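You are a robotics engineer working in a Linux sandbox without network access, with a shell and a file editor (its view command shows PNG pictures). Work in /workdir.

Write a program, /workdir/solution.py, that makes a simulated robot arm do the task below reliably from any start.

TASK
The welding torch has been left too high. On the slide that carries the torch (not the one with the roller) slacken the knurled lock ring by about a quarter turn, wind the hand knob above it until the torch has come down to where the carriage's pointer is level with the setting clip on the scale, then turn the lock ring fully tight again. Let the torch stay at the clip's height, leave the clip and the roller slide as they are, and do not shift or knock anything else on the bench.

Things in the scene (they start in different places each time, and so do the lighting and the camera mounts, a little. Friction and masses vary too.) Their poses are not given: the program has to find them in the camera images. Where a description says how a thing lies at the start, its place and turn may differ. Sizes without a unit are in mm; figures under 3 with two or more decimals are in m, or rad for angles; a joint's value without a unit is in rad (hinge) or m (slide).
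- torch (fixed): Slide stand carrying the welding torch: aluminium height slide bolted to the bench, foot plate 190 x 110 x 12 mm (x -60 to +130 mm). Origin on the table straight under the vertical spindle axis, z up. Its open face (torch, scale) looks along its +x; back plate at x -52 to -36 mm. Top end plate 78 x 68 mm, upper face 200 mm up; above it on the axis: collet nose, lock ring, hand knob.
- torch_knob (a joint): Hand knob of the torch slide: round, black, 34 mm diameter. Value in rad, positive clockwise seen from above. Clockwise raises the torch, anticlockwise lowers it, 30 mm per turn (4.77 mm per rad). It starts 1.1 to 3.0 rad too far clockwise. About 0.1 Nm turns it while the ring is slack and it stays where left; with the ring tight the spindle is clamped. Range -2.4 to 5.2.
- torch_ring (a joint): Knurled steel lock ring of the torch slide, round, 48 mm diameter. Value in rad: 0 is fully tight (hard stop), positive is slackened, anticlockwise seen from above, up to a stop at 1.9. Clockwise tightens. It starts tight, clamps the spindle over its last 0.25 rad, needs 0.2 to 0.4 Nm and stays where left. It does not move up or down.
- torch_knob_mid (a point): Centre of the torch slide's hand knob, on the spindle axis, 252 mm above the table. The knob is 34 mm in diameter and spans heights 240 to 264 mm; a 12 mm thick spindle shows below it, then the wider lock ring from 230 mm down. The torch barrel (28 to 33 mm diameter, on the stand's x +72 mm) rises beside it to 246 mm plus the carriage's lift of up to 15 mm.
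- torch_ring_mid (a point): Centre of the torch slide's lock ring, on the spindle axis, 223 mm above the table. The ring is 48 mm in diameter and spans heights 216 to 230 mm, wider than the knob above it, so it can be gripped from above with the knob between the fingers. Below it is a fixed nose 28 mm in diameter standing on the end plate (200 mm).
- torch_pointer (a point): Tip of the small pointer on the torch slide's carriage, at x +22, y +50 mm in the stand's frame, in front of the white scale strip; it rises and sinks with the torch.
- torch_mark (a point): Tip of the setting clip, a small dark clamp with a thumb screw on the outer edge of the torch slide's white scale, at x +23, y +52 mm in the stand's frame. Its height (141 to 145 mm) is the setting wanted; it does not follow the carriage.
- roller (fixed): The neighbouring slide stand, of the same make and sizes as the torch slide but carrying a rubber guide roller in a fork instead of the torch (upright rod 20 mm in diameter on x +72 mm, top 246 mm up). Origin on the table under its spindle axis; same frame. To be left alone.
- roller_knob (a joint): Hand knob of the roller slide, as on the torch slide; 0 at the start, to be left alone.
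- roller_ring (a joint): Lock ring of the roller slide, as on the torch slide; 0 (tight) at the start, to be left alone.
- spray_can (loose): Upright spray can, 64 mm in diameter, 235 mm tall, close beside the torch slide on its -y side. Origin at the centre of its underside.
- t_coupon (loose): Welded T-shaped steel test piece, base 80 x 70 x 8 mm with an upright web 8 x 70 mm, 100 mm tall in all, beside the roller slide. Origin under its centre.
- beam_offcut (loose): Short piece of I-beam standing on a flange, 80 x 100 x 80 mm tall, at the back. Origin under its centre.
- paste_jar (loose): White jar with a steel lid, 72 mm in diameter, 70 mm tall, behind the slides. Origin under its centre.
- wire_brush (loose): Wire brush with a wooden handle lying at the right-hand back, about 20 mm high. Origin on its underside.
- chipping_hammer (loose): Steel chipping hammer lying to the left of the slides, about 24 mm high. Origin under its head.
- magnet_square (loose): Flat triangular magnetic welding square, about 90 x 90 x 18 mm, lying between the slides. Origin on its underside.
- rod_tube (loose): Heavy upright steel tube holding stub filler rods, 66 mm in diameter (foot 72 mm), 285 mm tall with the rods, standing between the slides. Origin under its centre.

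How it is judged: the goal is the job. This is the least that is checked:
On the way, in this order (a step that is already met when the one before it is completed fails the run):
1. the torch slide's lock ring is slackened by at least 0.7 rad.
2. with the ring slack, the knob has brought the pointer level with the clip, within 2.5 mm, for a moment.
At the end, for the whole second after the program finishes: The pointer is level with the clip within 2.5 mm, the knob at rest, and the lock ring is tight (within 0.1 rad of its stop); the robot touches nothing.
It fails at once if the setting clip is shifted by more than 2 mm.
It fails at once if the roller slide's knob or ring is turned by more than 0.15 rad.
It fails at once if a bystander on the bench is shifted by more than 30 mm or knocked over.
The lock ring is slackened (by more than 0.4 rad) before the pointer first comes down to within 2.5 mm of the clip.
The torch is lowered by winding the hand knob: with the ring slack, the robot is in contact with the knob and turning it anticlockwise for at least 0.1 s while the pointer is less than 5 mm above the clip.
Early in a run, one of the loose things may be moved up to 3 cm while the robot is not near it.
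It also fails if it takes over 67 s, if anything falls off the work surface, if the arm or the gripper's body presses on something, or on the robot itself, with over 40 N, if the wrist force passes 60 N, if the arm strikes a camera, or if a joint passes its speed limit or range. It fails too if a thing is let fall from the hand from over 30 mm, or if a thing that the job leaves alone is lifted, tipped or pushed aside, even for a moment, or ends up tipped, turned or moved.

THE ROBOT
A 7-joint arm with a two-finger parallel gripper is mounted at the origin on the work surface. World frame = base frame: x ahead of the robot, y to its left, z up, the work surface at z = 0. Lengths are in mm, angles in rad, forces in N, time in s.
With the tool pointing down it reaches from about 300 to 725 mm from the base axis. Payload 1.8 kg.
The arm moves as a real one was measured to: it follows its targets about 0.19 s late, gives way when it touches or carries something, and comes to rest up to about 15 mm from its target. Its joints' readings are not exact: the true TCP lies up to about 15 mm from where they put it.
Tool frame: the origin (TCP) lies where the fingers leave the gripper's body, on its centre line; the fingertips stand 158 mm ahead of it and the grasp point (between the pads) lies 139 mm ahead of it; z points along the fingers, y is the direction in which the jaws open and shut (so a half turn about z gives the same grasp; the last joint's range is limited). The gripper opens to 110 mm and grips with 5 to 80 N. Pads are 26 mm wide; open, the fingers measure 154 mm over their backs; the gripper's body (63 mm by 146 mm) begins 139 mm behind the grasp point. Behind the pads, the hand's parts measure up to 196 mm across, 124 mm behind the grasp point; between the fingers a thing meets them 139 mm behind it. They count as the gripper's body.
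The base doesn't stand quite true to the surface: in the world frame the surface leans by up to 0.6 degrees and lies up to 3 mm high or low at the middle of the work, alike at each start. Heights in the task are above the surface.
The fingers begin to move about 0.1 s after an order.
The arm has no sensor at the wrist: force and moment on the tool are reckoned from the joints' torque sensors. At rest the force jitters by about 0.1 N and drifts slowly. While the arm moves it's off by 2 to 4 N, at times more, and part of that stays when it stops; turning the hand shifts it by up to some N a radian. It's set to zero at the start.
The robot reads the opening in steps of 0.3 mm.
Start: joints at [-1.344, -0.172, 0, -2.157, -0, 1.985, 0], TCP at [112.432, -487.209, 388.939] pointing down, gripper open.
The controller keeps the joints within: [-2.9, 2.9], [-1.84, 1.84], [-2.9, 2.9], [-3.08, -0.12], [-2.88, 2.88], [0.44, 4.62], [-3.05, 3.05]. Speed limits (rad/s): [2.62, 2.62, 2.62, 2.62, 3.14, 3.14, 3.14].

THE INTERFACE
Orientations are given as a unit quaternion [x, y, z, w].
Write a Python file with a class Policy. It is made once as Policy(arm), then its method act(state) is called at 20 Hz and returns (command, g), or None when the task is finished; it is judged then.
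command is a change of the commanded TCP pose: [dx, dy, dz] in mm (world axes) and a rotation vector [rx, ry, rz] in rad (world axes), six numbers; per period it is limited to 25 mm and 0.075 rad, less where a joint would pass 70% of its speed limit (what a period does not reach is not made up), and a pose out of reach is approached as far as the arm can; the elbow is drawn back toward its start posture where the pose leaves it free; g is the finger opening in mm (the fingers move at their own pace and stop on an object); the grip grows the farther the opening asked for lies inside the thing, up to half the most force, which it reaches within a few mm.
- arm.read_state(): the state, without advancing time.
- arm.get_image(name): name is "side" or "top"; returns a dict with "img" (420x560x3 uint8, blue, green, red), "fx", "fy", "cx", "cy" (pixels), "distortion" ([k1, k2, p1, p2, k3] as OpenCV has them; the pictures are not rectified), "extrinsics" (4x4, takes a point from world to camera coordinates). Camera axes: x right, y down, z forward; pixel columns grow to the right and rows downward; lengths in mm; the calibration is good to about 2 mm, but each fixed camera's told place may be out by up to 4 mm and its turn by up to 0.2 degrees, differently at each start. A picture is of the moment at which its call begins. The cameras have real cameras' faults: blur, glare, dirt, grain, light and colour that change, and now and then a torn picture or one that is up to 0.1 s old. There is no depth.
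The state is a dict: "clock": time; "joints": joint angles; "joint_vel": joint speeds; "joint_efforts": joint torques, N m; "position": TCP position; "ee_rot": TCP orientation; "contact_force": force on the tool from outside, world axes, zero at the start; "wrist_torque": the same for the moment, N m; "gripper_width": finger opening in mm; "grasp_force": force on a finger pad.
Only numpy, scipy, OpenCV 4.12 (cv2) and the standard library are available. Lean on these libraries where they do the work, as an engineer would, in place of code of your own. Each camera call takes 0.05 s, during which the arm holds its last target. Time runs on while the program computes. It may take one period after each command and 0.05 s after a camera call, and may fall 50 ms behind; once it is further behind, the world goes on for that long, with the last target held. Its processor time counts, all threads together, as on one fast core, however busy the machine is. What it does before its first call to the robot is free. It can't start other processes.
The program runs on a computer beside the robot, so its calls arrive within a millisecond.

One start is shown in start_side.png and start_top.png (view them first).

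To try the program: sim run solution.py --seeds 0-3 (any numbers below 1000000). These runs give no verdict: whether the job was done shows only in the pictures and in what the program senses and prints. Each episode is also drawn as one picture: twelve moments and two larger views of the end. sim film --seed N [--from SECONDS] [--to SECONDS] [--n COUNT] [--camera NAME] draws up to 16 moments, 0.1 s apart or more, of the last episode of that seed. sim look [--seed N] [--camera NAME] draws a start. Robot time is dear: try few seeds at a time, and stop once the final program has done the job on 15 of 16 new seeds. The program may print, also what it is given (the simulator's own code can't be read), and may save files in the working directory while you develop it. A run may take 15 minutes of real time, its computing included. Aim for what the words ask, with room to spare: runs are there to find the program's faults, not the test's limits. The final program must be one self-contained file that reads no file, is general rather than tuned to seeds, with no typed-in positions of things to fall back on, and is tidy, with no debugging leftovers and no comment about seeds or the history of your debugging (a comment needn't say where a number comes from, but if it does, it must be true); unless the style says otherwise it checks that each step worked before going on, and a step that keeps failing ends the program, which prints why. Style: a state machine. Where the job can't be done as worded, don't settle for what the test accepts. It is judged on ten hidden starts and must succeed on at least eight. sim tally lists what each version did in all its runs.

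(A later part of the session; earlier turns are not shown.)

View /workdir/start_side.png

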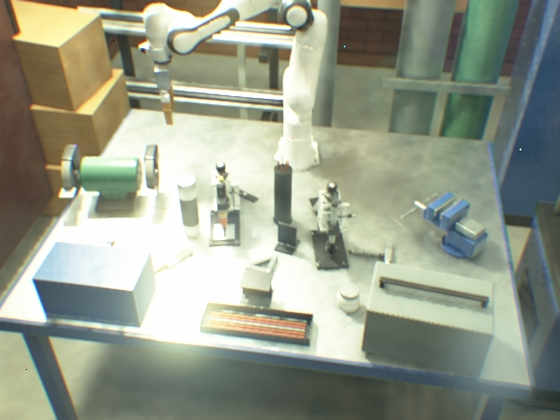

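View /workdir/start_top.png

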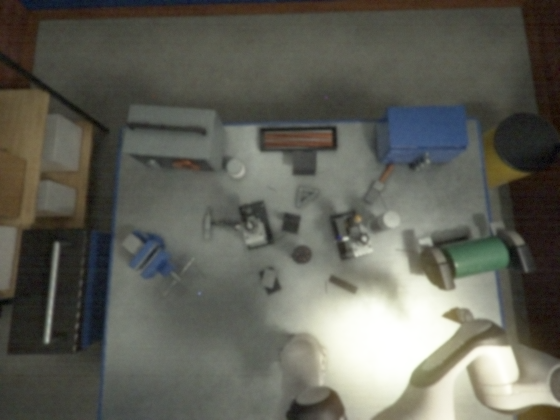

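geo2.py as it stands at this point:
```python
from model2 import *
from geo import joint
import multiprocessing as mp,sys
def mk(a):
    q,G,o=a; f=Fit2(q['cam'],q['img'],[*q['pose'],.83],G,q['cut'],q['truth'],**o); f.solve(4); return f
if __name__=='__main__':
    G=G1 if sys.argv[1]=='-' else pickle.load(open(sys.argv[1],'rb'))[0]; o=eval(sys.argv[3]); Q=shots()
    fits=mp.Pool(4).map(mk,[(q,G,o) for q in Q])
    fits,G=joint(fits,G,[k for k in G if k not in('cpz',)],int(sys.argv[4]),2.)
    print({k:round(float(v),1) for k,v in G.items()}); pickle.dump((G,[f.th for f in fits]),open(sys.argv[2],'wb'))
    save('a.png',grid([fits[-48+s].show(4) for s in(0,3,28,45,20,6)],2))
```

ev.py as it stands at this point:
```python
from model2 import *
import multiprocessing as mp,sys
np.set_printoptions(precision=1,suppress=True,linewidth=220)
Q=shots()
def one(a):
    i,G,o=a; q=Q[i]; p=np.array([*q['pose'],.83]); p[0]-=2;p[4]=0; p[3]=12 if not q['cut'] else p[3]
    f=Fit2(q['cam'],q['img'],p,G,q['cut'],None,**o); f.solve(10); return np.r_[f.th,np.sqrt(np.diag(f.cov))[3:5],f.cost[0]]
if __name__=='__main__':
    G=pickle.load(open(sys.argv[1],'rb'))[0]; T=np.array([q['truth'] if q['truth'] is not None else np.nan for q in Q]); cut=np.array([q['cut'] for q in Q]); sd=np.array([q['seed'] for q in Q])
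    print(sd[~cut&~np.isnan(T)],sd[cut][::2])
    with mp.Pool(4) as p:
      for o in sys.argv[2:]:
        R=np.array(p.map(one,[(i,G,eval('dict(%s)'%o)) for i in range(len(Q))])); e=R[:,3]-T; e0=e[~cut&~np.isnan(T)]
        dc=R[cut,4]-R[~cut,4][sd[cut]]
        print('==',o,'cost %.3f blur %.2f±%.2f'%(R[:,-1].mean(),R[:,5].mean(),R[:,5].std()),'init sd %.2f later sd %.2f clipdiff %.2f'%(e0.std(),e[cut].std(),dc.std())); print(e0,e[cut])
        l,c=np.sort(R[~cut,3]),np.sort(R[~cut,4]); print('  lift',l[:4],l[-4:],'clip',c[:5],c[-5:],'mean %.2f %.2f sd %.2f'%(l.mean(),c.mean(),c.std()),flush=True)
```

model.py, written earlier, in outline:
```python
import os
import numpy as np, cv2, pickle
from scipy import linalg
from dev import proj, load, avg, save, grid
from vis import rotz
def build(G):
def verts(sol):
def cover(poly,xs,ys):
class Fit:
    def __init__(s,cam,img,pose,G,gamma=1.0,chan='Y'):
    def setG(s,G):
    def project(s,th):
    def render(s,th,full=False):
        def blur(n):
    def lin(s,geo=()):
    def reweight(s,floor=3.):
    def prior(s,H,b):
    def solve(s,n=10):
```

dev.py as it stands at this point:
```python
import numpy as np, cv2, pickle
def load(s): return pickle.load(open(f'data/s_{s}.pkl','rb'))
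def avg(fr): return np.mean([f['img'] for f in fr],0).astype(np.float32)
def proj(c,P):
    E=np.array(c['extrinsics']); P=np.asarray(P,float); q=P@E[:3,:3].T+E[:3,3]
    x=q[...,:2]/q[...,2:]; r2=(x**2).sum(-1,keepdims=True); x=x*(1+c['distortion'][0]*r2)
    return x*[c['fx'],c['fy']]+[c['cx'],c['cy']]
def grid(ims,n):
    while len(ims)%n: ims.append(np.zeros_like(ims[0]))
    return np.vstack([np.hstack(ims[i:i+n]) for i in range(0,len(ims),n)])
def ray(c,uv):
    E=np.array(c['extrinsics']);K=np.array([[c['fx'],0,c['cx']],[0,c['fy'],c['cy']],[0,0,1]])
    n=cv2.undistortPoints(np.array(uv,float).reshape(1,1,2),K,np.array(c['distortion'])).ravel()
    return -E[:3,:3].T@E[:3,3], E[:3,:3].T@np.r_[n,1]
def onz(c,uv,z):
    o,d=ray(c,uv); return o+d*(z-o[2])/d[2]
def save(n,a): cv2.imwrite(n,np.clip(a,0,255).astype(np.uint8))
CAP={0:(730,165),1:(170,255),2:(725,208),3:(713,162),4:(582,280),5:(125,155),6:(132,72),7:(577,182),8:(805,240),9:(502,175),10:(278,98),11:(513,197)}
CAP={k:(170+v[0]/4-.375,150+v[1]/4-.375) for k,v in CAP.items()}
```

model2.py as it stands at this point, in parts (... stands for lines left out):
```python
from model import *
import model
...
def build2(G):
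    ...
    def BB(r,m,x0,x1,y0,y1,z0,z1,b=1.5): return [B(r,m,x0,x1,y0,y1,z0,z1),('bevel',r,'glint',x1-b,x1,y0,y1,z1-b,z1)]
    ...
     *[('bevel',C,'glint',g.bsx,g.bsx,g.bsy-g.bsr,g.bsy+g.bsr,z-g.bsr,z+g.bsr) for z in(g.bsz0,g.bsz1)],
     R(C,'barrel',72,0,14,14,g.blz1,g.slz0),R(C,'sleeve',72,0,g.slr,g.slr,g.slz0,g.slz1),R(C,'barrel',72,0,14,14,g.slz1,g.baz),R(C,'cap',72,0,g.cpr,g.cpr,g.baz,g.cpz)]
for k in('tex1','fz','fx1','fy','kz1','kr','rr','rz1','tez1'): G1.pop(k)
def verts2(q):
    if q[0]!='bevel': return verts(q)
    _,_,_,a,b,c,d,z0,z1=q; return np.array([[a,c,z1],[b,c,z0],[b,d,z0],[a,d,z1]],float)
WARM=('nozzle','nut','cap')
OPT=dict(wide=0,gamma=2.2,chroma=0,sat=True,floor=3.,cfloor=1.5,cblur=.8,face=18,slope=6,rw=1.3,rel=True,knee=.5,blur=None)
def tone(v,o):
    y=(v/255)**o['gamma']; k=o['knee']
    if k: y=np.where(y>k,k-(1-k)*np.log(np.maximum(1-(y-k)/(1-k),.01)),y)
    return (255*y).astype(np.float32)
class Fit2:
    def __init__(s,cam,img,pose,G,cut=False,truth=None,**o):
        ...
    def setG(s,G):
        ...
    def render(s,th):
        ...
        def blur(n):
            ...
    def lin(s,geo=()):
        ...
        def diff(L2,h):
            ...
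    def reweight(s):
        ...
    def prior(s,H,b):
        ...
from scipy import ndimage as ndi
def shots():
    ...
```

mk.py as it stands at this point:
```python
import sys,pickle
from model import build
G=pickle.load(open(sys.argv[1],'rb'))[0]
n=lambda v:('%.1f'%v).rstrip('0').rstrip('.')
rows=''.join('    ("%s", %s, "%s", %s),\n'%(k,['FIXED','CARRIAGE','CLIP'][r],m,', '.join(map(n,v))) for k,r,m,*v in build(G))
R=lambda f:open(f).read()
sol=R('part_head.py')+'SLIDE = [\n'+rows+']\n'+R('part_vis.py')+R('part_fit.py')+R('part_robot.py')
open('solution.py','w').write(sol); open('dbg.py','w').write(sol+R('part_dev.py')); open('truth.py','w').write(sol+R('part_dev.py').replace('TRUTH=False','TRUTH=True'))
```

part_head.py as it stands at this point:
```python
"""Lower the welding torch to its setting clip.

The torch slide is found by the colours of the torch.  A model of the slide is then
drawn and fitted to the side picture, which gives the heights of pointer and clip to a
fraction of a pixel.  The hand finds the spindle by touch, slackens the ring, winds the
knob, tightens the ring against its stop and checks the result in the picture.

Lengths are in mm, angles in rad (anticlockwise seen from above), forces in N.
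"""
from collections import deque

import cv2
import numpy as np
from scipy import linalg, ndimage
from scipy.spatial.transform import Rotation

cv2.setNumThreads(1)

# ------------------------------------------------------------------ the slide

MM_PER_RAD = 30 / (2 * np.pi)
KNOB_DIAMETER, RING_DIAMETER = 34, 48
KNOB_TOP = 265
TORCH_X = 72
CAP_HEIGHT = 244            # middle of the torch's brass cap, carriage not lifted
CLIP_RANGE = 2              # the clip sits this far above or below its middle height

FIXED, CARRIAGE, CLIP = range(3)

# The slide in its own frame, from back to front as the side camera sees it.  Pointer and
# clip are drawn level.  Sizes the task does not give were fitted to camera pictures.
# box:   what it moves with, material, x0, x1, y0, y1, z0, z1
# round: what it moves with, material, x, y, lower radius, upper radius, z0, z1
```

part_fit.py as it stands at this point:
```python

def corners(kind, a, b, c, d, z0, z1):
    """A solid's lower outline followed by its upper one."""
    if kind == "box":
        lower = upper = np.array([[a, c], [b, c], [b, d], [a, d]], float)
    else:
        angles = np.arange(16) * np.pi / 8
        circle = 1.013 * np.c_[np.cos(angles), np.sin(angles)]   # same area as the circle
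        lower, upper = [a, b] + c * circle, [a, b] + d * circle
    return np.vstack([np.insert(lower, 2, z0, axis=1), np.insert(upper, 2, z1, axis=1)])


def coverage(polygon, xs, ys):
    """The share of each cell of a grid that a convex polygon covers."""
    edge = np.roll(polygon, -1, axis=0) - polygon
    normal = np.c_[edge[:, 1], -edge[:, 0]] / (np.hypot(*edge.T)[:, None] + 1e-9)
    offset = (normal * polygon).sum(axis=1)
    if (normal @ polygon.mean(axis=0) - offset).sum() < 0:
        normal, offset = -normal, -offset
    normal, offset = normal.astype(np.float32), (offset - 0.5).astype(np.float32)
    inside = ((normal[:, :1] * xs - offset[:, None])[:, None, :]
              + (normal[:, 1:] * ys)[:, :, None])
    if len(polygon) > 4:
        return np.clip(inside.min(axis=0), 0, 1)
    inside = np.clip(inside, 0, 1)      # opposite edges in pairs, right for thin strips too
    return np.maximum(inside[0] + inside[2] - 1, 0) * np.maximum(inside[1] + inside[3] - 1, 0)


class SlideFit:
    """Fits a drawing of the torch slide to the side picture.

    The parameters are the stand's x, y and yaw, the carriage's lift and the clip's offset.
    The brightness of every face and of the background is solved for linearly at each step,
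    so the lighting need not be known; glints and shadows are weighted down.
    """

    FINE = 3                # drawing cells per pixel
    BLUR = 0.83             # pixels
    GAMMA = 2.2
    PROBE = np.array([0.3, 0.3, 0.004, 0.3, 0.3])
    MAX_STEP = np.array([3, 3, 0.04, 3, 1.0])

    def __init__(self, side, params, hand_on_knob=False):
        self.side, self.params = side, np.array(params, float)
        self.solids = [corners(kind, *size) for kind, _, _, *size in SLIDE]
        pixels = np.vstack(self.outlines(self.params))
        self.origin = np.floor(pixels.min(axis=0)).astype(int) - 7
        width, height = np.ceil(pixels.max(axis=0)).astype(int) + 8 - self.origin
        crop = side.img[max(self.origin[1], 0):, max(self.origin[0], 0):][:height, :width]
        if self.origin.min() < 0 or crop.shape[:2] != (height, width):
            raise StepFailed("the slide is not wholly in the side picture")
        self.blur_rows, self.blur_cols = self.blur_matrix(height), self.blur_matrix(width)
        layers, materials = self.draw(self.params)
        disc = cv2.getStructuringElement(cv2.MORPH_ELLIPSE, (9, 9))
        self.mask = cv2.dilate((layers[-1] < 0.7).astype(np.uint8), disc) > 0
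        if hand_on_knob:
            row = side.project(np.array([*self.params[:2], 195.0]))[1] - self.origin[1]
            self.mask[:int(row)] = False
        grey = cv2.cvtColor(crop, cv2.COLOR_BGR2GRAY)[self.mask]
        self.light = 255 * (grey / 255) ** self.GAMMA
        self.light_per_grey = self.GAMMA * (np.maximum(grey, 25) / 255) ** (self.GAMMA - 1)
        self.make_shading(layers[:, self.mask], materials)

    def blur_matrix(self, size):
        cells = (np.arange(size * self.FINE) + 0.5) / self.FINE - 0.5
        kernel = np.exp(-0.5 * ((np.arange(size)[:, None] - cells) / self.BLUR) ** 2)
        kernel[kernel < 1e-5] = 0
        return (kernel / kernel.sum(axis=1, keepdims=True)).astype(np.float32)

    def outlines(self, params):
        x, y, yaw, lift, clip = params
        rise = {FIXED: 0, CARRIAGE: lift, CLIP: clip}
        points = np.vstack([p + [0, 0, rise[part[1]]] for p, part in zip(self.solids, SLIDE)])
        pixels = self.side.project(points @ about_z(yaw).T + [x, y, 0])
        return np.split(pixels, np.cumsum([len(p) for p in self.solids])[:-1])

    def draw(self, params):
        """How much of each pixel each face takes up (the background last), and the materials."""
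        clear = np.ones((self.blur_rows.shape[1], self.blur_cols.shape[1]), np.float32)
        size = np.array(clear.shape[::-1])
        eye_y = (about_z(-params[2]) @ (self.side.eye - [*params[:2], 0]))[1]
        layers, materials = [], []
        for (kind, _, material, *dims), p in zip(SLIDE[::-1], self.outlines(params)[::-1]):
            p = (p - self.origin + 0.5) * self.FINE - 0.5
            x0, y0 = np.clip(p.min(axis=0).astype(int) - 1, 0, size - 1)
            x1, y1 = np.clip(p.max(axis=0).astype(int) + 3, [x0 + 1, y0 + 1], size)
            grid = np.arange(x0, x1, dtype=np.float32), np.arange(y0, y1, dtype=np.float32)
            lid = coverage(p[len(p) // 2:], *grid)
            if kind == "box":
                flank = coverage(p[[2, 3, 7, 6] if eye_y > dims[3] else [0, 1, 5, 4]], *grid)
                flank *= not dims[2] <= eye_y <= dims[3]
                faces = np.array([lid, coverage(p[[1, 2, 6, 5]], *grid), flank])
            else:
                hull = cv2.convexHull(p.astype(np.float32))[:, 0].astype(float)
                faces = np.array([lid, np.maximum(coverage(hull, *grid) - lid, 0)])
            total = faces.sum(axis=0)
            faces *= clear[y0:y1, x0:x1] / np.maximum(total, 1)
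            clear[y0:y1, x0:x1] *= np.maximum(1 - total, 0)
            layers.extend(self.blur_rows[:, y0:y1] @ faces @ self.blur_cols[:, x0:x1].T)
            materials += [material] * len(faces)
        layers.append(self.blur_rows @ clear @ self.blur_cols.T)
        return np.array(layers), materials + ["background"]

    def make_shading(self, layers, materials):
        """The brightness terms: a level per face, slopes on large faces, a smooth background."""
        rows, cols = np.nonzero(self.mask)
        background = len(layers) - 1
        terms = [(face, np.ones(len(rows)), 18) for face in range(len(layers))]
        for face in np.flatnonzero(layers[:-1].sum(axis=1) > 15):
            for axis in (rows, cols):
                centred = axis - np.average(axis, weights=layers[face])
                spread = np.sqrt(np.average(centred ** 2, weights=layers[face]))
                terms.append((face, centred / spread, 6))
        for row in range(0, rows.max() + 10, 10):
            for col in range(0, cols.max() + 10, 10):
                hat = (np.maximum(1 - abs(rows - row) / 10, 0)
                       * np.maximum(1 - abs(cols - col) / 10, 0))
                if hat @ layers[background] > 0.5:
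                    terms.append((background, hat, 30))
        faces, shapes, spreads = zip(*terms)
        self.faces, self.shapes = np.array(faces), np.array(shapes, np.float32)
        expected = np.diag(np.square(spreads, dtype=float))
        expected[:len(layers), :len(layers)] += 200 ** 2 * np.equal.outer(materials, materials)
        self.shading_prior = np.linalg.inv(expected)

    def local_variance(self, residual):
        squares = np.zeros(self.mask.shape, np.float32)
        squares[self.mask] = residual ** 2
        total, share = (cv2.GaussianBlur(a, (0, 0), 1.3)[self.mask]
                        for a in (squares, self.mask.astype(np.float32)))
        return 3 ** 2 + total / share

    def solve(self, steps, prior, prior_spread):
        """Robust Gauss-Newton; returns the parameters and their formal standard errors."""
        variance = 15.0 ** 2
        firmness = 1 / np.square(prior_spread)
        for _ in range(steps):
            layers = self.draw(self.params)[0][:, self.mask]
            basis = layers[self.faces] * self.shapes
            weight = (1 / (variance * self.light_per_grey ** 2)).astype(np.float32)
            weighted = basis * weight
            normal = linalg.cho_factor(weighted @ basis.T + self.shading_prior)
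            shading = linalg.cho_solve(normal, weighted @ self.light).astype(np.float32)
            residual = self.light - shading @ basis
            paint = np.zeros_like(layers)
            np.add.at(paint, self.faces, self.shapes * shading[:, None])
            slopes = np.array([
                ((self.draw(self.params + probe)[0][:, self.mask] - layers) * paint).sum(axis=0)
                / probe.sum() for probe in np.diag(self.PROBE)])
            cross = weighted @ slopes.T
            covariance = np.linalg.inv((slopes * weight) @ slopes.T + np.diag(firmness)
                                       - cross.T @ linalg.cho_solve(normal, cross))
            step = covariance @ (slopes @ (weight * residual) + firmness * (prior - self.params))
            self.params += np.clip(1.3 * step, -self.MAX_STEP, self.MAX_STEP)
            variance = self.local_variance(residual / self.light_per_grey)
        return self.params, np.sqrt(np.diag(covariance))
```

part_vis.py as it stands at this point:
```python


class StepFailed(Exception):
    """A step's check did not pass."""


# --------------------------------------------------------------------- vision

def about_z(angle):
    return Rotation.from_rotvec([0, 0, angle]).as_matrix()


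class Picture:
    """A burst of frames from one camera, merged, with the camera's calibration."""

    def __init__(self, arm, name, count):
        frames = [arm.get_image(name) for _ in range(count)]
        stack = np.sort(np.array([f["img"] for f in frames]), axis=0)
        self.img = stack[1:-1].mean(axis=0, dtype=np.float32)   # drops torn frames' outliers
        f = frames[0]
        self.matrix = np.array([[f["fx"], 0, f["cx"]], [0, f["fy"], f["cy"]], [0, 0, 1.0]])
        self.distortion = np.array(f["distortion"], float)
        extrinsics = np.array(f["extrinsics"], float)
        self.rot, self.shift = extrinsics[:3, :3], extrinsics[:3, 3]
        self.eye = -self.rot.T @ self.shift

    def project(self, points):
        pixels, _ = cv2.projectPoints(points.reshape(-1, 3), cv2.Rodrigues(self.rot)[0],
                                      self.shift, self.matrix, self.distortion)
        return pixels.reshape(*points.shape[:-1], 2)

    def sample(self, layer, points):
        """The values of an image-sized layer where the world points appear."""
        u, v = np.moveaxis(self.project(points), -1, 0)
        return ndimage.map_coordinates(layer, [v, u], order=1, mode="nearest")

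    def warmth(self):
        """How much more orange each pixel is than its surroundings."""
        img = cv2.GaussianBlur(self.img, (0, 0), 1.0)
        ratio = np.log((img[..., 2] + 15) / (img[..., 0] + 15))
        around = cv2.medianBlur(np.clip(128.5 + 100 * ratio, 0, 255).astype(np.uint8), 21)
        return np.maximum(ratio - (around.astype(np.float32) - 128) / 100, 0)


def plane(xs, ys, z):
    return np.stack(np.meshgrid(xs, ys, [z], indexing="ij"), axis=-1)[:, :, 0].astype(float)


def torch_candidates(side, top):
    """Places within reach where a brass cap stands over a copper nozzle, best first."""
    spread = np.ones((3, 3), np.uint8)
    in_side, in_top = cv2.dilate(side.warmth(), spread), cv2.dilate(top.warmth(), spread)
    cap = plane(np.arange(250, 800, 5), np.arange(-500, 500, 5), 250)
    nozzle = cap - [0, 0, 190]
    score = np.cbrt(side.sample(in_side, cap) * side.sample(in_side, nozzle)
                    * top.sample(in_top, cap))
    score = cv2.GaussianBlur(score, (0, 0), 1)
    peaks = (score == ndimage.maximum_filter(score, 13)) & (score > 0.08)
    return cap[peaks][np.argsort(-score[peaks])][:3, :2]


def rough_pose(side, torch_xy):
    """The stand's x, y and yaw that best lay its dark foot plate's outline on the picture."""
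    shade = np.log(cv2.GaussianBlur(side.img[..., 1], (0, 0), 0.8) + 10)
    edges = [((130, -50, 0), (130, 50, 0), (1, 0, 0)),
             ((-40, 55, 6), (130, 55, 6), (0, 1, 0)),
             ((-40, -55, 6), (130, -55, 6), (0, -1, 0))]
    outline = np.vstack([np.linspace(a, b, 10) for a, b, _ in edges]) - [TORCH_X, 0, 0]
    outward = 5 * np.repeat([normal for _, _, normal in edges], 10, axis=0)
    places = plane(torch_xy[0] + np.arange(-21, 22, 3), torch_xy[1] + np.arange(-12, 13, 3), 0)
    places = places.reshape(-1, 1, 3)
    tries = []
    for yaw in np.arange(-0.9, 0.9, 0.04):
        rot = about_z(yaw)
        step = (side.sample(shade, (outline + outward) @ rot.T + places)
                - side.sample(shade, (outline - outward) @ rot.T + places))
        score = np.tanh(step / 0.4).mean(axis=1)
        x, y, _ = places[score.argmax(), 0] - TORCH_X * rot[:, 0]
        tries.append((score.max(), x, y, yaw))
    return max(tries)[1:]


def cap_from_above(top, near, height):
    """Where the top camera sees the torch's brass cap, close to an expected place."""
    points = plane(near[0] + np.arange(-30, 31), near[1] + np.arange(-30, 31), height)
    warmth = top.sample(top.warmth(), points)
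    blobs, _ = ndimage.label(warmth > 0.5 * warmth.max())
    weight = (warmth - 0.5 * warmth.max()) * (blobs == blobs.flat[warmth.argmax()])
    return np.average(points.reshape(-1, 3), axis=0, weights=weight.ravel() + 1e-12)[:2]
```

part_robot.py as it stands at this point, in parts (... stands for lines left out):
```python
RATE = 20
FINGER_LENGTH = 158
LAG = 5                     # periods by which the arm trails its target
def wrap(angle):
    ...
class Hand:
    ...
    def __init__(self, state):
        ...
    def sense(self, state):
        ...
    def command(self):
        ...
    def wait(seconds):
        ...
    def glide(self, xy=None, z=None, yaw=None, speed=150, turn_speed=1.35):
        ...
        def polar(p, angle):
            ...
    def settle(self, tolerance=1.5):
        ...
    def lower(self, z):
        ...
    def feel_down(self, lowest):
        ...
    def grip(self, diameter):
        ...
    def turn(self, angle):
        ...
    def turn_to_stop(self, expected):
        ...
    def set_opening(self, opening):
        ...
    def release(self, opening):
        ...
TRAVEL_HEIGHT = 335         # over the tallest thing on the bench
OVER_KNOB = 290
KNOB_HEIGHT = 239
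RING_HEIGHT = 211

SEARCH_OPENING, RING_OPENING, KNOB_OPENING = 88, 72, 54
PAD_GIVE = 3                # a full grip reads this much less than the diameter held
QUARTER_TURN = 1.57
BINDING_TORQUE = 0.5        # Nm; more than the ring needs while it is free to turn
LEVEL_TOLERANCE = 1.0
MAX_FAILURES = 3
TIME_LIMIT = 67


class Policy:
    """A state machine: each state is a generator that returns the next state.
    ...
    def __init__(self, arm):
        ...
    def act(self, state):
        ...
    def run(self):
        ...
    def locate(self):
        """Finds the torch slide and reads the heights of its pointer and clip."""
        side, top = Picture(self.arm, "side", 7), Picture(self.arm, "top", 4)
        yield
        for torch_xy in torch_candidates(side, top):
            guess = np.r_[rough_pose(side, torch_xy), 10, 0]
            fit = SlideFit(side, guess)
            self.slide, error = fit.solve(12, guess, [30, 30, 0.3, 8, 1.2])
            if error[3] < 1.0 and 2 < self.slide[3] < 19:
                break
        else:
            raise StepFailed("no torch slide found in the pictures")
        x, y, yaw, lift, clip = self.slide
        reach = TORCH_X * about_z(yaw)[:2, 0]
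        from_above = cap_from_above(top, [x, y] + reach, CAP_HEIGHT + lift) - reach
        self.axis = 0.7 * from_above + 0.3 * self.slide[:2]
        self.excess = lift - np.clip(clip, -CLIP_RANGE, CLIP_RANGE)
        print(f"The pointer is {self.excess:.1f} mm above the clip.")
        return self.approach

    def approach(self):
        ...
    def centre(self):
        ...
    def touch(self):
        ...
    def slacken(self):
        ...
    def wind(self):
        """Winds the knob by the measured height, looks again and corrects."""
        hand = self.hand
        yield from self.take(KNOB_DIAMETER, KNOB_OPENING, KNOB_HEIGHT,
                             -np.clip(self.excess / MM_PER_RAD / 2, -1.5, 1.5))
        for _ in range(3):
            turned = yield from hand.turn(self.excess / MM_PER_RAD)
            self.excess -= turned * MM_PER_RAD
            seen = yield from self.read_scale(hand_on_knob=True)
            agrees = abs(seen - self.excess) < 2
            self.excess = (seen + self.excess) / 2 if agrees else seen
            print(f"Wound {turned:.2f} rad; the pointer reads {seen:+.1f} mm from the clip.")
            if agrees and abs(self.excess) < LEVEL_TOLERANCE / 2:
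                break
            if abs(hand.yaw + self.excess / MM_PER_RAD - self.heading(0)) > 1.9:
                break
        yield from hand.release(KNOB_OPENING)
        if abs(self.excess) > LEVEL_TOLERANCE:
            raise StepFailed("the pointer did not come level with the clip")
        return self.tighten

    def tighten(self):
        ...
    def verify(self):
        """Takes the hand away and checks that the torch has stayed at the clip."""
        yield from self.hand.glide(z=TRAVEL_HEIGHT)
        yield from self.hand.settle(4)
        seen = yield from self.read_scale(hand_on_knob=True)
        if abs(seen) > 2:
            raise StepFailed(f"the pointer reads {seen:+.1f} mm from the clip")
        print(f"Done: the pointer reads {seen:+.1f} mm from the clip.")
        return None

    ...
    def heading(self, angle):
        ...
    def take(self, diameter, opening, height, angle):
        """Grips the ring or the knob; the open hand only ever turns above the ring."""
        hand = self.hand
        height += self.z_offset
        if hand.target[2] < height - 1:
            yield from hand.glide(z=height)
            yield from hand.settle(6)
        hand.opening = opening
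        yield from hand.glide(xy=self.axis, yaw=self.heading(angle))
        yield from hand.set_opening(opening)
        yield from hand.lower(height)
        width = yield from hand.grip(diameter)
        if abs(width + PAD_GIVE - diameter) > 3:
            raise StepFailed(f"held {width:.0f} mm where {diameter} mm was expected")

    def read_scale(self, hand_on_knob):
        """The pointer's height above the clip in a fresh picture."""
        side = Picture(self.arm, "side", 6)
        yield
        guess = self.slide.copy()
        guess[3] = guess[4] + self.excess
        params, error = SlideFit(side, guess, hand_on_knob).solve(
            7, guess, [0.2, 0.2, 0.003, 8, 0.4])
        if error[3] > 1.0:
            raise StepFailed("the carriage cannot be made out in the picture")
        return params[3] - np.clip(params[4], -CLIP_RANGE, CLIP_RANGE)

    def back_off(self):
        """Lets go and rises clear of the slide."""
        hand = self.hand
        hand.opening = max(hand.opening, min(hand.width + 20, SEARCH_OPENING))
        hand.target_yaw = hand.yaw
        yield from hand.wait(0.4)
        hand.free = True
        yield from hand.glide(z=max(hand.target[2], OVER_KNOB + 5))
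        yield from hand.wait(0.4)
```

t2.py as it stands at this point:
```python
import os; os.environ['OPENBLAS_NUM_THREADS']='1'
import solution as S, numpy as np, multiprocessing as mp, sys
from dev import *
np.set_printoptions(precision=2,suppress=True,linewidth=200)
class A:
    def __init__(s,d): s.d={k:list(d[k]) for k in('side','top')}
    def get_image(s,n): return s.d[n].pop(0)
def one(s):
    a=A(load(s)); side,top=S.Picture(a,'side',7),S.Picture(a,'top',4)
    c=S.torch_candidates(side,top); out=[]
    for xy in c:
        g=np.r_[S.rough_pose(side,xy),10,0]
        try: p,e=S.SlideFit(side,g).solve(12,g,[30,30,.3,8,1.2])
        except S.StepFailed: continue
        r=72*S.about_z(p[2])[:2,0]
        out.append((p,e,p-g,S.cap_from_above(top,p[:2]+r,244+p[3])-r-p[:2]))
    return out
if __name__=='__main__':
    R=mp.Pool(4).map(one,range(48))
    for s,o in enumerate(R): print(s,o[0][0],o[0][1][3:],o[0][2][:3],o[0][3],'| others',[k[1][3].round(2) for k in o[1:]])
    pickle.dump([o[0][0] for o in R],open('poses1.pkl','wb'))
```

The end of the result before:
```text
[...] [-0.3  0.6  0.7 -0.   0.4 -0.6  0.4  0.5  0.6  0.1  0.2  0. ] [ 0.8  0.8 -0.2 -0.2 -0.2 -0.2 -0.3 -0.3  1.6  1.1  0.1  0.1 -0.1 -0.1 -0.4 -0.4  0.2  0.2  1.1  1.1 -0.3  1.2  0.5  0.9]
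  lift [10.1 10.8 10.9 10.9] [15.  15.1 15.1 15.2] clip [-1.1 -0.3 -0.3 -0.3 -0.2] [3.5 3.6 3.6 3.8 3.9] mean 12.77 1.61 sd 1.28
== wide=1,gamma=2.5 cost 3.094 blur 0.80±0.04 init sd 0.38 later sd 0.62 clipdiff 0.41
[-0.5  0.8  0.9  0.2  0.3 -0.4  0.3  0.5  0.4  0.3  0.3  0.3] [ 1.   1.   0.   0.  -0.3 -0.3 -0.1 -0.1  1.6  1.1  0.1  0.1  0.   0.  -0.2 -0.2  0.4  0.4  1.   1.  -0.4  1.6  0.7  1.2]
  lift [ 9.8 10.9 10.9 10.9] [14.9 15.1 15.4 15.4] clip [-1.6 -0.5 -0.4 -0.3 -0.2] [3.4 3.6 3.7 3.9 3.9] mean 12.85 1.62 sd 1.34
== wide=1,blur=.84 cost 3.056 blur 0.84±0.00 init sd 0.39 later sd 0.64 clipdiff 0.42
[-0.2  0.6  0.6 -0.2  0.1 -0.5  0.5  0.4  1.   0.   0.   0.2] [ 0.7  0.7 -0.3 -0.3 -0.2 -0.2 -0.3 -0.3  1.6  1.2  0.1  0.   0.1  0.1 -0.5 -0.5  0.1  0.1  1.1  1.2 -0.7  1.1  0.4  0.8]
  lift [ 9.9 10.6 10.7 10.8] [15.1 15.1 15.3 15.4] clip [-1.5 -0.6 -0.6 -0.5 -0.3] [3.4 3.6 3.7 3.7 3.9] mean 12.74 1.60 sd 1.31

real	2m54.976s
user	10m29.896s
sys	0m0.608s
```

```bash
cd /workdir; sed -i 's/OPT=dict(wide=0,gamma=2.2,chroma=0,sat=True,floor=3./OPT=dict(wide=1,gamma=2.2,chroma=0,sat=False,floor=2./; s/blur=None/blur=.82/' model2.py; grep OPT= model2.py; python3 geo2.py G2.pkl G3.pkl "{}" 6; python3 ev.py G3.pkl ""
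```

```text
OPT=dict(wide=1,gamma=2.2,chroma=0,sat=False,floor=2.,cfloor=1.5,cblur=.8,face=18,slope=6,rw=1.3,rel=True,knee=.5,blur=.82)
0 3.0503 1.5
1 3.0438 1.5
2 3.0445 0.44
3 3.0454 0.39
4 3.0459 0.26
5 3.0462 0.29
{'tpx0': 32.5, 'tpx1': 109.7, 'tpy': 36.4, 'tpz': 20.0, 'smx0': 34.1, 'smx1': 104.7, 'smy': 5.5, 'boltx0': -44.2, 'boltx1': 115.8, 'bolty': 44.6, 'boltr': 8.2, 'boltz': 20.0, 'bpy': 31.7, 'bez0': 78.7, 'bez1': 90.7, 'tez0': 189.1, 'cax': 18.1, 'cay': 31.0, 'caz0': 116.5, 'caz1': 162.0, 'scx0': 12.8, 'scx1': 21.0, 'scy0': 41.3, 'scy1': 57.9, 'pty0': 23.9, 'ptz': 142.3, 'pth': 3.2, 'clx0': 15.3, 'clx1': 23.2, 'cly0': 58.9, 'cly1': 72.6, 'clh': 5.7, 'cfh': 4.3, 'swx': 18.8, 'swr': 3.3, 'swy0': 74.6, 'swy1': 85.2, 'nzr0': 8.0, 'nzz0': 35.3, 'nzr1': 13.7, 'nzz1': 60.7, 'nzz2': 78.8, 'inr': 13.7, 'inz': 93.2, 'ntr': 15.5, 'ntz': 109.1, 'blx0': 50.4, 'blx1': 93.8, 'bly': 19.8, 'blz0': 124.0, 'blz1': 152.3, 'slr': 15.1, 'slz0': 167.6, 'slz1': 218.8, 'baz': 231.8, 'cpr': 9.9, 'cpz': 246.0, 'kcr': 7.4, 'kcz': 267.2, 'ary': 16.4, 'arz0': 127.0, 'arz1': 157.0, 'tilt': 1.0, 'roll': 2.1, 'bex1': 26.0, 'bkx0': 11.9, 'bkx1': 21.8, 'bky': 58.4, 'bkz': 194.9, 'bbz1': 89.2, 'skx0': -32.3, 'skx1': 14.6, 'sky': 24.9, 'skr': 4.7, 'rdx': 1.9, 'rdy': 20.5, 'rdr': 7.1, 'ptx': 21.9, 'ptw': 3.0, 'pty1': 38.5, 'ptth': 3.6, 'bsx': 84.1, 'bsz0': 131.5, 'bsz1': 147.3, 'bsr': 3.7, 'bsy': 24.1}
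[ 4  9 12 13 14 15 20 21 26 28 38 45] [12 13 14 15 20 21 26 28 38  4 45  9]
==  cost 3.044 blur 0.82±0.00 init sd 0.42 later sd 0.57 clipdiff 0.50
[-0.2  0.3  0.6 -0.2  0.3 -0.6  0.1  0.2  1.1  0.1  0.2 -0.1] [ 0.6  0.6 -0.5 -0.5 -0.5 -0.5 -0.3 -0.3  1.1  0.4  0.2  0.1  0.1  0.1 -0.5 -0.5  0.1  0.1  1.1  1.3 -0.7  0.7  0.4  0.6]
  lift [ 9.7 10.5 10.6 10.7] [15.1 15.1 15.2 15.6] clip [-1.4 -1.1 -0.4 -0.3 -0.2] [3.3 3.5 3.7 3.8 4. ] mean 12.67 1.61 sd 1.36
```

```bash
cd /workdir; python3 - <<'E'
def cut(s,a,b,new):
    i=s.index(a); j=s.index(b,i); return s[:i]+new+s[j:]
def rep(s,a,b):
    assert a in s,a; return s.replace(a,b)
h=open('part_head.py').read()
h=cut(h,'CAP_HEIGHT','FIXED, CARRIAGE','''CAP_HEIGHT = 247            # the torch's brass cap when the lift is 0
CLIP_RANGE = 2              # the clip sits up to this far above or below its middle setting
BENCH_LEAN = Rotation.from_rotvec([0.007, 0.0033, 0]).as_matrix()   # fitted to camera pictures

''')
h=h[:h.index('# The slide in its own frame')]+'''# The slide in its own frame, from back to front as the side camera sees it, with the clip at
# its middle setting and the pointer level with it; the carriage's lift counts from there.
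# Sizes the task does not give were estimated from camera pictures.
# box:   what it moves with, material, x0, x1, y0, y1, z0, z1
# sheet: as a box, but only the face from its upper rear edge to its lower front edge
# round: what it moves with, material, x, y, lower radius, upper radius, z0, z1
'''
open('part_head.py','w').write(h)
m=open('mk.py').read()
m=rep(m,'from model import build','from model2 import build2\ndef build(G):\n    for k,r,m,*v in build2(G):\n        dz=[0,2.7,1.7][r]; yield (k.replace("bevel","sheet"),r,m,*v[:4],v[4]+dz,v[5]+dz)')
open('mk.py','w').write(m)

f=open('part_fit.py').read()
f=cut(f,'def corners','    if kind == "box":\n        lower','''def corners(kind, a, b, c, d, z0, z1):
    """A sheet's outline, or a solid's lower outline followed by its upper one."""
    if kind == "sheet":
        return np.array([[a, c, z1], [b, c, z0], [b, d, z0], [a, d, z1]], float)
''')
f=rep(f,'class SlideFit:','''def linear_light(grey):
    """Undoes the camera's gamma and, above half the range, its roll-off of highlights."""
    level = (grey / 255) ** 2.2
    return np.where(level < 0.5, level, 0.5 - 0.5 * np.log(np.maximum(2 - 2 * level, 0.01)))


class SlideFit:''')
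f=rep(f,'BLUR = 0.83 ','BLUR = 0.82 '); f=rep(f,'    GAMMA = 2.2\n','')
f=rep(f,'hand_on_knob=False','hand_in_view=False'); f=rep(f,'        if hand_on_knob:\n','        if hand_in_view:    # leave out everything above the end plate\n')
f=cut(f,'        grey = cv2.cvtColor','        self.make_shading','''        self.grey = cv2.cvtColor(crop, cv2.COLOR_BGR2GRAY)[self.mask]
        gain = 60 / np.median(linear_light(self.grey))      # the same scale in any light
        self.light = gain * linear_light(self.grey)
        grey = np.clip(self.grey, 25, 253)
        self.light_per_grey = gain * (linear_light(grey + 0.5) - linear_light(grey - 0.5))
        self.misfit = np.inf    # the typical residual as a share of the picture's contrast
''')
f=rep(f,'points @ about_z(yaw).T + [x, y, 0])\n        return np.split','points @ (BENCH_LEAN @ about_z(yaw)).T + [x, y, 0])\n        return np.split')
f=cut(f,'            lid = coverage(','            total = faces.sum','''            if kind == "sheet":
                faces = np.array([coverage(p, *grid)])
            elif kind == "box":
                flank = coverage(p[[2, 3, 7, 6] if eye_y > dims[3] else [0, 1, 5, 4]], *grid)
                flank *= not dims[2] <= eye_y <= dims[3]
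                faces = np.array([coverage(p[4:], *grid), coverage(p[[1, 2, 6, 5]], *grid), flank])
            else:
                lid = coverage(p[len(p) // 2:], *grid)
                hull = cv2.convexHull(p.astype(np.float32))[:, 0].astype(float)
                faces = np.array([lid, np.maximum(coverage(hull, *grid) - lid, 0)])
''')
f=rep(f,'''        terms = [(face, np.ones(len(rows)), 18) for face in range(len(layers))]
''','''        terms = [(face, np.ones(len(rows)), 150 if material == "glint" else 18)
                 for face, material in enumerate(materials)]
''')
f=rep(f,'''        """The brightness terms: a level per face, slopes on large faces, a smooth background."""''','''        """Sets up the brightness terms, each with the spread expected of it.

        They are a level for each face, slopes on the large faces and a smooth background.
        Faces of one material are expected to be alike.
        """''')
f=cut(f,'    def local_variance','    def solve','''    def local_variance(self, residual):
        """Distrusts pixels that fit badly, and the surroundings of large bad patches."""
        squares = np.zeros(self.mask.shape, np.float32)
        squares[self.mask] = residual ** 2
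        near, wide = (cv2.GaussianBlur(squares, (0, 0), size)[self.mask]
                      / cv2.GaussianBlur(self.mask.astype(np.float32), (0, 0), size)[self.mask]
                      for size in (1.3, 3.5))
        return 2 ** 2 + near + (wide / 20) ** 2

''')
f=rep(f,'returns the parameters and their formal standard errors.','returns the parameters.')
f=cut(f,'            covariance = np.linalg.inv','            self.params +=','''            curvature = ((slopes * weight) @ slopes.T + np.diag(firmness)
                         - cross.T @ linalg.cho_solve(normal, cross))
            step = np.linalg.solve(
                curvature, slopes @ (weight * residual) + firmness * (prior - self.params))
''')
f=f[:f.index('            variance = self.local_variance')]+'''            variance = self.local_variance(residual / self.light_per_grey)
            self.misfit = np.median(abs(residual / self.light_per_grey)) / self.grey.std()
            self.level = dict(zip(self.materials[::-1], shading[:len(layers)][::-1]))
            self.lv={m:float((paint*layers)[np.array(self.materials)==m].sum()/(layers[np.array(self.materials)==m].sum()+1e-6)) for m in set(self.materials)}
        return self.params

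'''
f=rep(f,'        self.make_shading(layers','        self.materials=materials\n        self.make_shading(layers')
open('part_fit.py','w').write(f)

v=open('part_vis.py').read()
v=rep(v,'''    score = np.cbrt(side.sample(in_side, cap) * side.sample(in_side, nozzle)
                    * top.sample(in_top, cap))''','''    score = np.cbrt(top.sample(in_top, cap) * (side.sample(in_side, cap) + 0.02)
                    * (side.sample(in_side, nozzle) + 0.05))    # the side view may miss one''')
open('part_vis.py','w').write(v)

r=open('part_robot.py').read()
r=cut(r,'            self.slide, error = fit.solve','        else:\n            raise StepFailed("no torch','''            self.slide = fit.solve(12, guess, [30, 30, 0.3, 8, 1.5])
            if fit.misfit < MAX_MISFIT:
                break
''')
r=cut(r,'        for _ in range(3):\n            turned = yield from hand.turn(self.excess','        return self.tighten','''        remaining = self.excess
        for _ in range(3):
            turned = yield from hand.turn(remaining / MM_PER_RAD)
            self.excess -= turned * MM_PER_RAD
            seen = yield from self.read_scale()
            print(f"Wound {turned:.2f} rad; the pointer reads {seen:+.1f} mm from the clip.")
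            if abs(seen - self.excess) > 3:
                self.excess = seen
                raise StepFailed("the torch did not move as far as the knob was turned")
            remaining = (self.excess + seen) / 2
            if abs(remaining) < LEVEL_TOLERANCE:
                break
        else:
            raise StepFailed("the pointer did not come level with the clip")
        yield from hand.release(KNOB_OPENING)
''')
r=rep(r,'LEVEL_TOLERANCE = 1.0','LEVEL_TOLERANCE = 0.5\nMAX_MISFIT = 0.2')
r=rep(r,'self.read_scale(hand_on_knob=True)','self.read_scale()')
r=cut(r,'    def read_scale','    def back_off','''    def read_scale(self):
        """The pointer's height above the clip in a fresh picture."""
        side = Picture(self.arm, "side", 6)
        yield
        guess = self.slide.copy()
        guess[3] = guess[4] + self.excess
        fit = SlideFit(side, guess, hand_in_view=True)
        params = fit.solve(7, guess, [0.1, 0.1, 0.001, 8, 0.4])
        if fit.misfit > MAX_MISFIT:
            raise StepFailed("the slide cannot be made out in the picture")
        return pointer_above_clip(params)

''')
r=rep(r,'''        x, y, yaw, lift, clip = self.slide''','''        x, y, yaw, lift, _ = self.slide''')
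r=rep(r,'self.excess = lift - np.clip(clip, -CLIP_RANGE, CLIP_RANGE)','self.excess = pointer_above_clip(self.slide)')
r=rep(r,'        hand.opening = opening\n        yield from hand.glide(xy','        hand.opening = min(hand.opening, opening)\n        yield from hand.glide(xy')
r='''
def pointer_above_clip(params):
    return params[3] - np.clip(params[4], -CLIP_RANGE, CLIP_RANGE)

'''+r
open('part_robot.py','w').write(r)
E
python3 mk.py G3.pkl; cat > t2.py <<'E'
import os; os.environ['OPENBLAS_NUM_THREADS']='1'
import solution as S, numpy as np, multiprocessing as mp, sys,time
from dev import *
np.set_printoptions(precision=2,suppress=True,linewidth=200)
class A:
    def __init__(s,d): s.d={k:list(d[k]) for k in('side','top')}
    def get_image(s,n): return s.d[n].pop(0)
def one(s):
    a=A(load(s)); side,top=S.Picture(a,'side',7),S.Picture(a,'top',4)
    c=S.torch_candidates(side,top); out=[]
    for xy in c:
        g=np.r_[S.rough_pose(side,xy),10,0]
        try: f=S.SlideFit(side,g); p=f.solve(12,g,[30,30,.3,8,1.5])
        except S.StepFailed: continue
        r=72*S.about_z(p[2])[:2,0]; lv=f.lv
        out.append((p,np.array([f.misfit,lv['foot']/lv['work'],lv['sleeve']/lv['barrel'],lv['block']/lv['alu'],lv['sleeve']/lv['background']]),p-g,S.cap_from_above(top,p[:2]+r,247+p[3])-r-p[:2]))
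    return out
if __name__=='__main__':
    R=mp.Pool(4).map(one,range(48)); P=pickle.load(open('poses1.pkl','rb'))
    for s,o in enumerate(R): print(s,o[0][0][3:],np.abs(o[0][0][:2]-P[s][:2]).max().round(1),o[0][1],o[0][3],'|',*[k[1] for k in o[1:]])
E
python3 t2.py
```

```text
0 [9.2  0.97] 1.1 [0.08 0.2  0.12 0.13 0.07] [ 5.26 -0.67] | [0.08 1.67 0.88 0.33 0.11] [0.16 1.77 1.06 2.96 1.46]
1 [ 8.05 -1.42] 1.0 [0.08 0.19 0.12 0.22 0.06] [-5.51  6.12] | [0.12 0.67 0.68 0.61 0.39] [0.07 1.52 0.63 1.31 0.76]
2 [10.52  1.03] 1.6 [0.07 0.16 0.22 0.17 0.19] [-10.13  -8.52] | [0.14 1.12 0.89 2.33 0.57] [0.21 0.02 1.11 0.88 0.46]
3 [10.17  1.51] 1.0 [0.06 0.11 0.22 0.17 0.2 ] [-6.04 -7.79] | [0.06 0.47 0.16 2.99 0.13] [0.09 1.11 1.09 0.68 1.41]
4 [11.4  -1.68] 0.8 [0.07 0.16 0.66 0.34 0.13] [-5.57  0.93] | [0.1  8.78 1.32 5.23 2.22] [0.05 5.16 0.83 0.39 0.35]
5 [11.65  1.04] 1.0 [0.08 0.14 0.21 0.16 0.22] [-4.87  0.59] | [0.08 1.1  1.   0.29 0.14] [0.06 3.85 1.23 1.55 1.08]
6 [12.15  0.69] 1.0 [0.05 0.1  0.05 0.03 0.01] [-9.55 -5.35] | [0.07 3.59 1.01 0.21 0.07] [0.12 0.57 0.99 1.46 0.33]
7 [8.08 0.61] 0.6 [0.08 0.18 0.25 0.13 0.18] [-2.37 -3.5 ] | [0.06 0.61 0.96 1.8  1.01] [0.05 0.83 0.9  1.26 0.68]
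8 [10.81 -0.36] 1.3 [0.07 0.11 0.1  0.07 0.07] [ 4.59 -2.03] | [0.14 1.19 0.16 2.29 0.09] [0.08 4.56 0.91 0.18 0.07]
9 [ 9.39 -1.94] 0.6 [0.08 0.16 0.22 0.15 0.12] [ 1.28 -0.49] | [0.09 1.06 0.58 3.17 0.6 ] [0.06 0.26 1.07 0.81 1.61]
10 [ 9.18 -1.09] 1.2 [0.08 0.44 0.26 0.21 0.21] [-7.79 -1.24] | [0.09 0.3  0.41 0.8  0.64] [0.12 2.02 1.61 0.33 1.27]
11 [9.42 0.6 ] 0.7 [0.07 0.25 0.38 0.47 0.13] [-3.98  1.04] | [0.12 0.99 1.01 2.05 1.43] [0.06 1.95 1.03 1.17 0.95]
12 [11.05 -0.05] 0.8 [0.07 0.09 0.13 0.15 0.11] [-1.15  5.7 ] | [0.12 0.67 0.61 1.15 0.69] [0.09 1.44 0.89 0.32 0.14]
13 [9.59 1.  ] 1.7 [0.08 0.11 0.08 0.08 0.1 ] [11.61  6.24] | [0.1  1.13 0.87 1.04 0.88] [0.06 0.08 0.95 1.5  1.32]
14 [11.59  1.05] 0.9 [0.07 0.23 0.3  0.24 0.26] [-9.53  9.1 ] | [0.07 1.27 1.21 1.11 0.68] [0.08 1.06 1.18 0.77 1.05]
15 [9.33 0.32] 1.5 [0.08 0.09 0.11 0.21 0.09] [-4.67  2.43] | [0.28 0.07 1.64 1.47 1.1 ] [0.06 0.91 0.42 1.3  0.37]
16 [8.58 0.09] 0.6 [0.09 0.31 0.16 0.23 0.1 ] [-11.39   1.97] | [0.08 0.71 1.   0.78 0.94] [0.22 1.32 0.76 1.48 0.65]
17 [ 7.96 -0.46] 1.2 [0.11 0.29 0.23 0.12 0.12] [-5.13 -0.23] | [0.12 0.55 1.53 1.26 0.56] [0.15 0.83 1.   1.56 0.76]
18 [ 7.89 -0.17] 1.3 [0.07 0.25 0.25 0.24 0.07] [-8.66 -3.87] | [0.12 1.   1.02 1.32 2.11] [0.09 1.09 1.18 0.31 0.18]
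19 [9.34 0.75] 0.7 [0.1  0.3  0.15 0.16 0.14] [-3.59  3.73] | [0.17 1.74 1.67 1.1  1.16] [0.14 0.11 0.21 2.73 0.32]
20 [10.69 -0.17] 1.2 [0.1  0.14 0.01 0.09 0.01] [-7.78  3.33] | [0.09 1.9  0.47 0.2  0.04] [0.1  0.15 0.69 1.86 0.39]
21 [8.68 2.13] 1.5 [0.11 0.31 0.33 0.29 0.26] [9.62 0.2 ] | [0.15 0.99 0.99 1.03 0.89] [0.12 0.81 0.94 0.46 0.21]
22 [7.84 2.2 ] 1.5 [0.07 0.19 0.16 0.21 0.22] [-3.72  0.71] | [0.08 0.96 0.76 0.83 0.29] [0.1  0.4  1.11 1.12 1.03]
23 [9.6  0.45] 1.4 [0.07 0.17 0.24 0.24 0.25] [-3.25  4.76] | [0.1  1.04 1.06 0.71 0.77] [0.09 0.81 0.68 1.64 0.95]
24 [ 7.96 -1.7 ] 1.1 [0.07 0.08 0.13 0.1  0.05] [-9.62  4.07] | [0.09 0.93 1.21 0.99 0.84] [0.08 5.38 1.08 1.24 1.71]
25 [11.76 -0.16] 1.0 [0.06 0.14 0.19 0.15 0.14] [ -2.41 -10.14] | [0.18 0.67 0.97 2.25 0.6 ] [0.05 1.41 1.74 0.85 0.61]
26 [12.75 -0.34] 2.5 [0.05 0.23 0.34 0.3  0.04] [-16.39  -2.39] | [0.05 0.5  1.17 2.02 1.61] [0.09 1.2  0.96 7.57 1.99]
27 [11.   -1.13] 1.1 [0.07 0.14 0.22 0.21 0.23] [-5.1  -5.25] | [0.14 0.66 0.34 1.52 0.32] [0.08 0.9  0.99 1.5  0.75]
28 [12.38  0.29] 1.5 [0.08 0.15 0.22 0.14 0.2 ] [-0.56 -4.36] | [0.06 0.91 0.82 1.12 0.64] [0.11 4.06 1.1  0.41 1.18]
29 [10.82 -0.64] 1.5 [0.06 0.33 0.35 0.31 0.33] [ 5.59 -7.74] | [0.06 0.93 1.18 0.85 2.09] [0.09 0.73 0.76 0.53 0.4 ]
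30 [12.5   1.95] 1.2 [0.07 0.1  0.19 0.2  0.1 ] [-5.3  -2.62] | [0.11 0.77 0.7  0.9  0.71] [0.19 0.12 0.75 0.34 0.44]
31 [8.77 1.98] 1.6 [0.06 0.18 0.2  0.31 0.11] [8.7  1.42] | [0.08 0.62 0.89 2.02 0.96] [0.11 0.79 0.99 2.63 1.12]
32 [10.99  1.84] 1.4 [0.08 0.19 0.13 0.08 0.05] [-6.4  2.2] | [0.05 1.01 0.84 1.11 0.73] [0.1  1.11 0.68 0.87 0.82]
33 [11.28 -1.24] 1.0 [0.07 0.63 0.5  0.38 0.3 ] [-5.84 -4.47] | [0.09 0.57 0.76 1.86 0.87] [0.06 0.3  1.06 0.95 1.68]
34 [8.7  0.93] 1.3 [0.08 0.16 0.2  0.18 0.27] [-2.82 -3.81] | [0.06 0.95 0.97 1.11 0.87] [0.13 0.83 0.9  2.02 1.23]
35 [ 7.02 -2.43] 0.9 [0.08 0.2  0.14 0.12 0.02] [ 0.89 -0.78] | [0.2  0.19 0.72 1.41 0.85] [0.05 1.03 0.98 0.96 0.78]
36 [9.22 1.18] 1.1 [0.08 0.23 0.25 0.2  0.25] [ 5.98 -0.68] | [0.1  1.   1.12 0.94 1.02] [0.05 1.01 0.88 1.13 0.84]
37 [9.31 0.64] 1.0 [0.08 0.16 0.18 0.11 0.15] [-6.69  1.49] | [0.11 1.06 0.64 0.47 0.3 ] [0.08 4.02 1.16 0.97 1.75]
38 [12.04 -1.58] 1.7 [0.09 0.16 0.24 0.35 0.2 ] [ 2.93 -8.12] | [0.05 0.76 1.06 1.79 0.98] [0.05 1.   1.24 1.02 1.11]
39 [9.18 1.69] 1.6 [0.08 0.15 0.19 0.23 0.14] [ 2.67 -2.33] | [0.08 0.56 1.11 1.58 0.78] [0.08 0.96 0.95 1.83 0.94]
40 [ 9.77 -0.52] 1.3 [0.09 0.18 0.2  0.12 0.17] [-8.83 -9.51] | [0.1  0.89 0.89 1.52 0.52] [0.21 1.57 0.73 1.98 0.31]
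41 [11.16  0.72] 1.1 [0.06 0.2  0.24 0.12 0.33] [0.11 7.28] | [0.17 0.82 1.31 1.06 0.78] [0.1  0.43 0.97 2.62 1.51]
42 [8.52 1.53] 1.4 [0.15 0.23 0.24 0.22 0.3 ] [-0.45 -7.79] | [0.15 0.71 0.64 2.2  0.44] [0.11 1.19 0.84 2.12 0.4 ]
43 [10.08 -1.04] 0.7 [0.08 0.27 0.17 0.16 0.04] [-6.05 -8.69] | [0.12 0.65 1.22 0.74 0.65] [0.11 1.5  1.19 1.28 1.73]
44 [ 8.65 -2.12] 0.8 [0.07 0.09 0.18 0.11 0.16] [-4.56  2.05] | [0.17 0.47 0.39 1.93 0.44] [0.08 1.59 1.01 3.42 1.14]
45 [12.42 -0.52] 0.6 [0.06 0.19 0.42 0.35 0.05] [-1.84 -3.97] | [0.07 0.71 1.   2.05 0.85] [0.13 1.03 0.8  2.58 2.46]
46 [11.23  2.14] 1.3 [0.08 0.26 0.11 0.28 0.05] [-8.09 -7.14] | [0.13 0.41 1.34 0.79 1.08] [0.07 0.87 0.91 1.92 0.78]
47 [ 8.84 -1.9 ] 1.5 [0.06 0.13 0.21 0.14 0.15] [-0.93 -2.77] | [0.16 0.91 1.08 1.06 0.85] [0.05 1.34 0.96 1.23 0.75]
```

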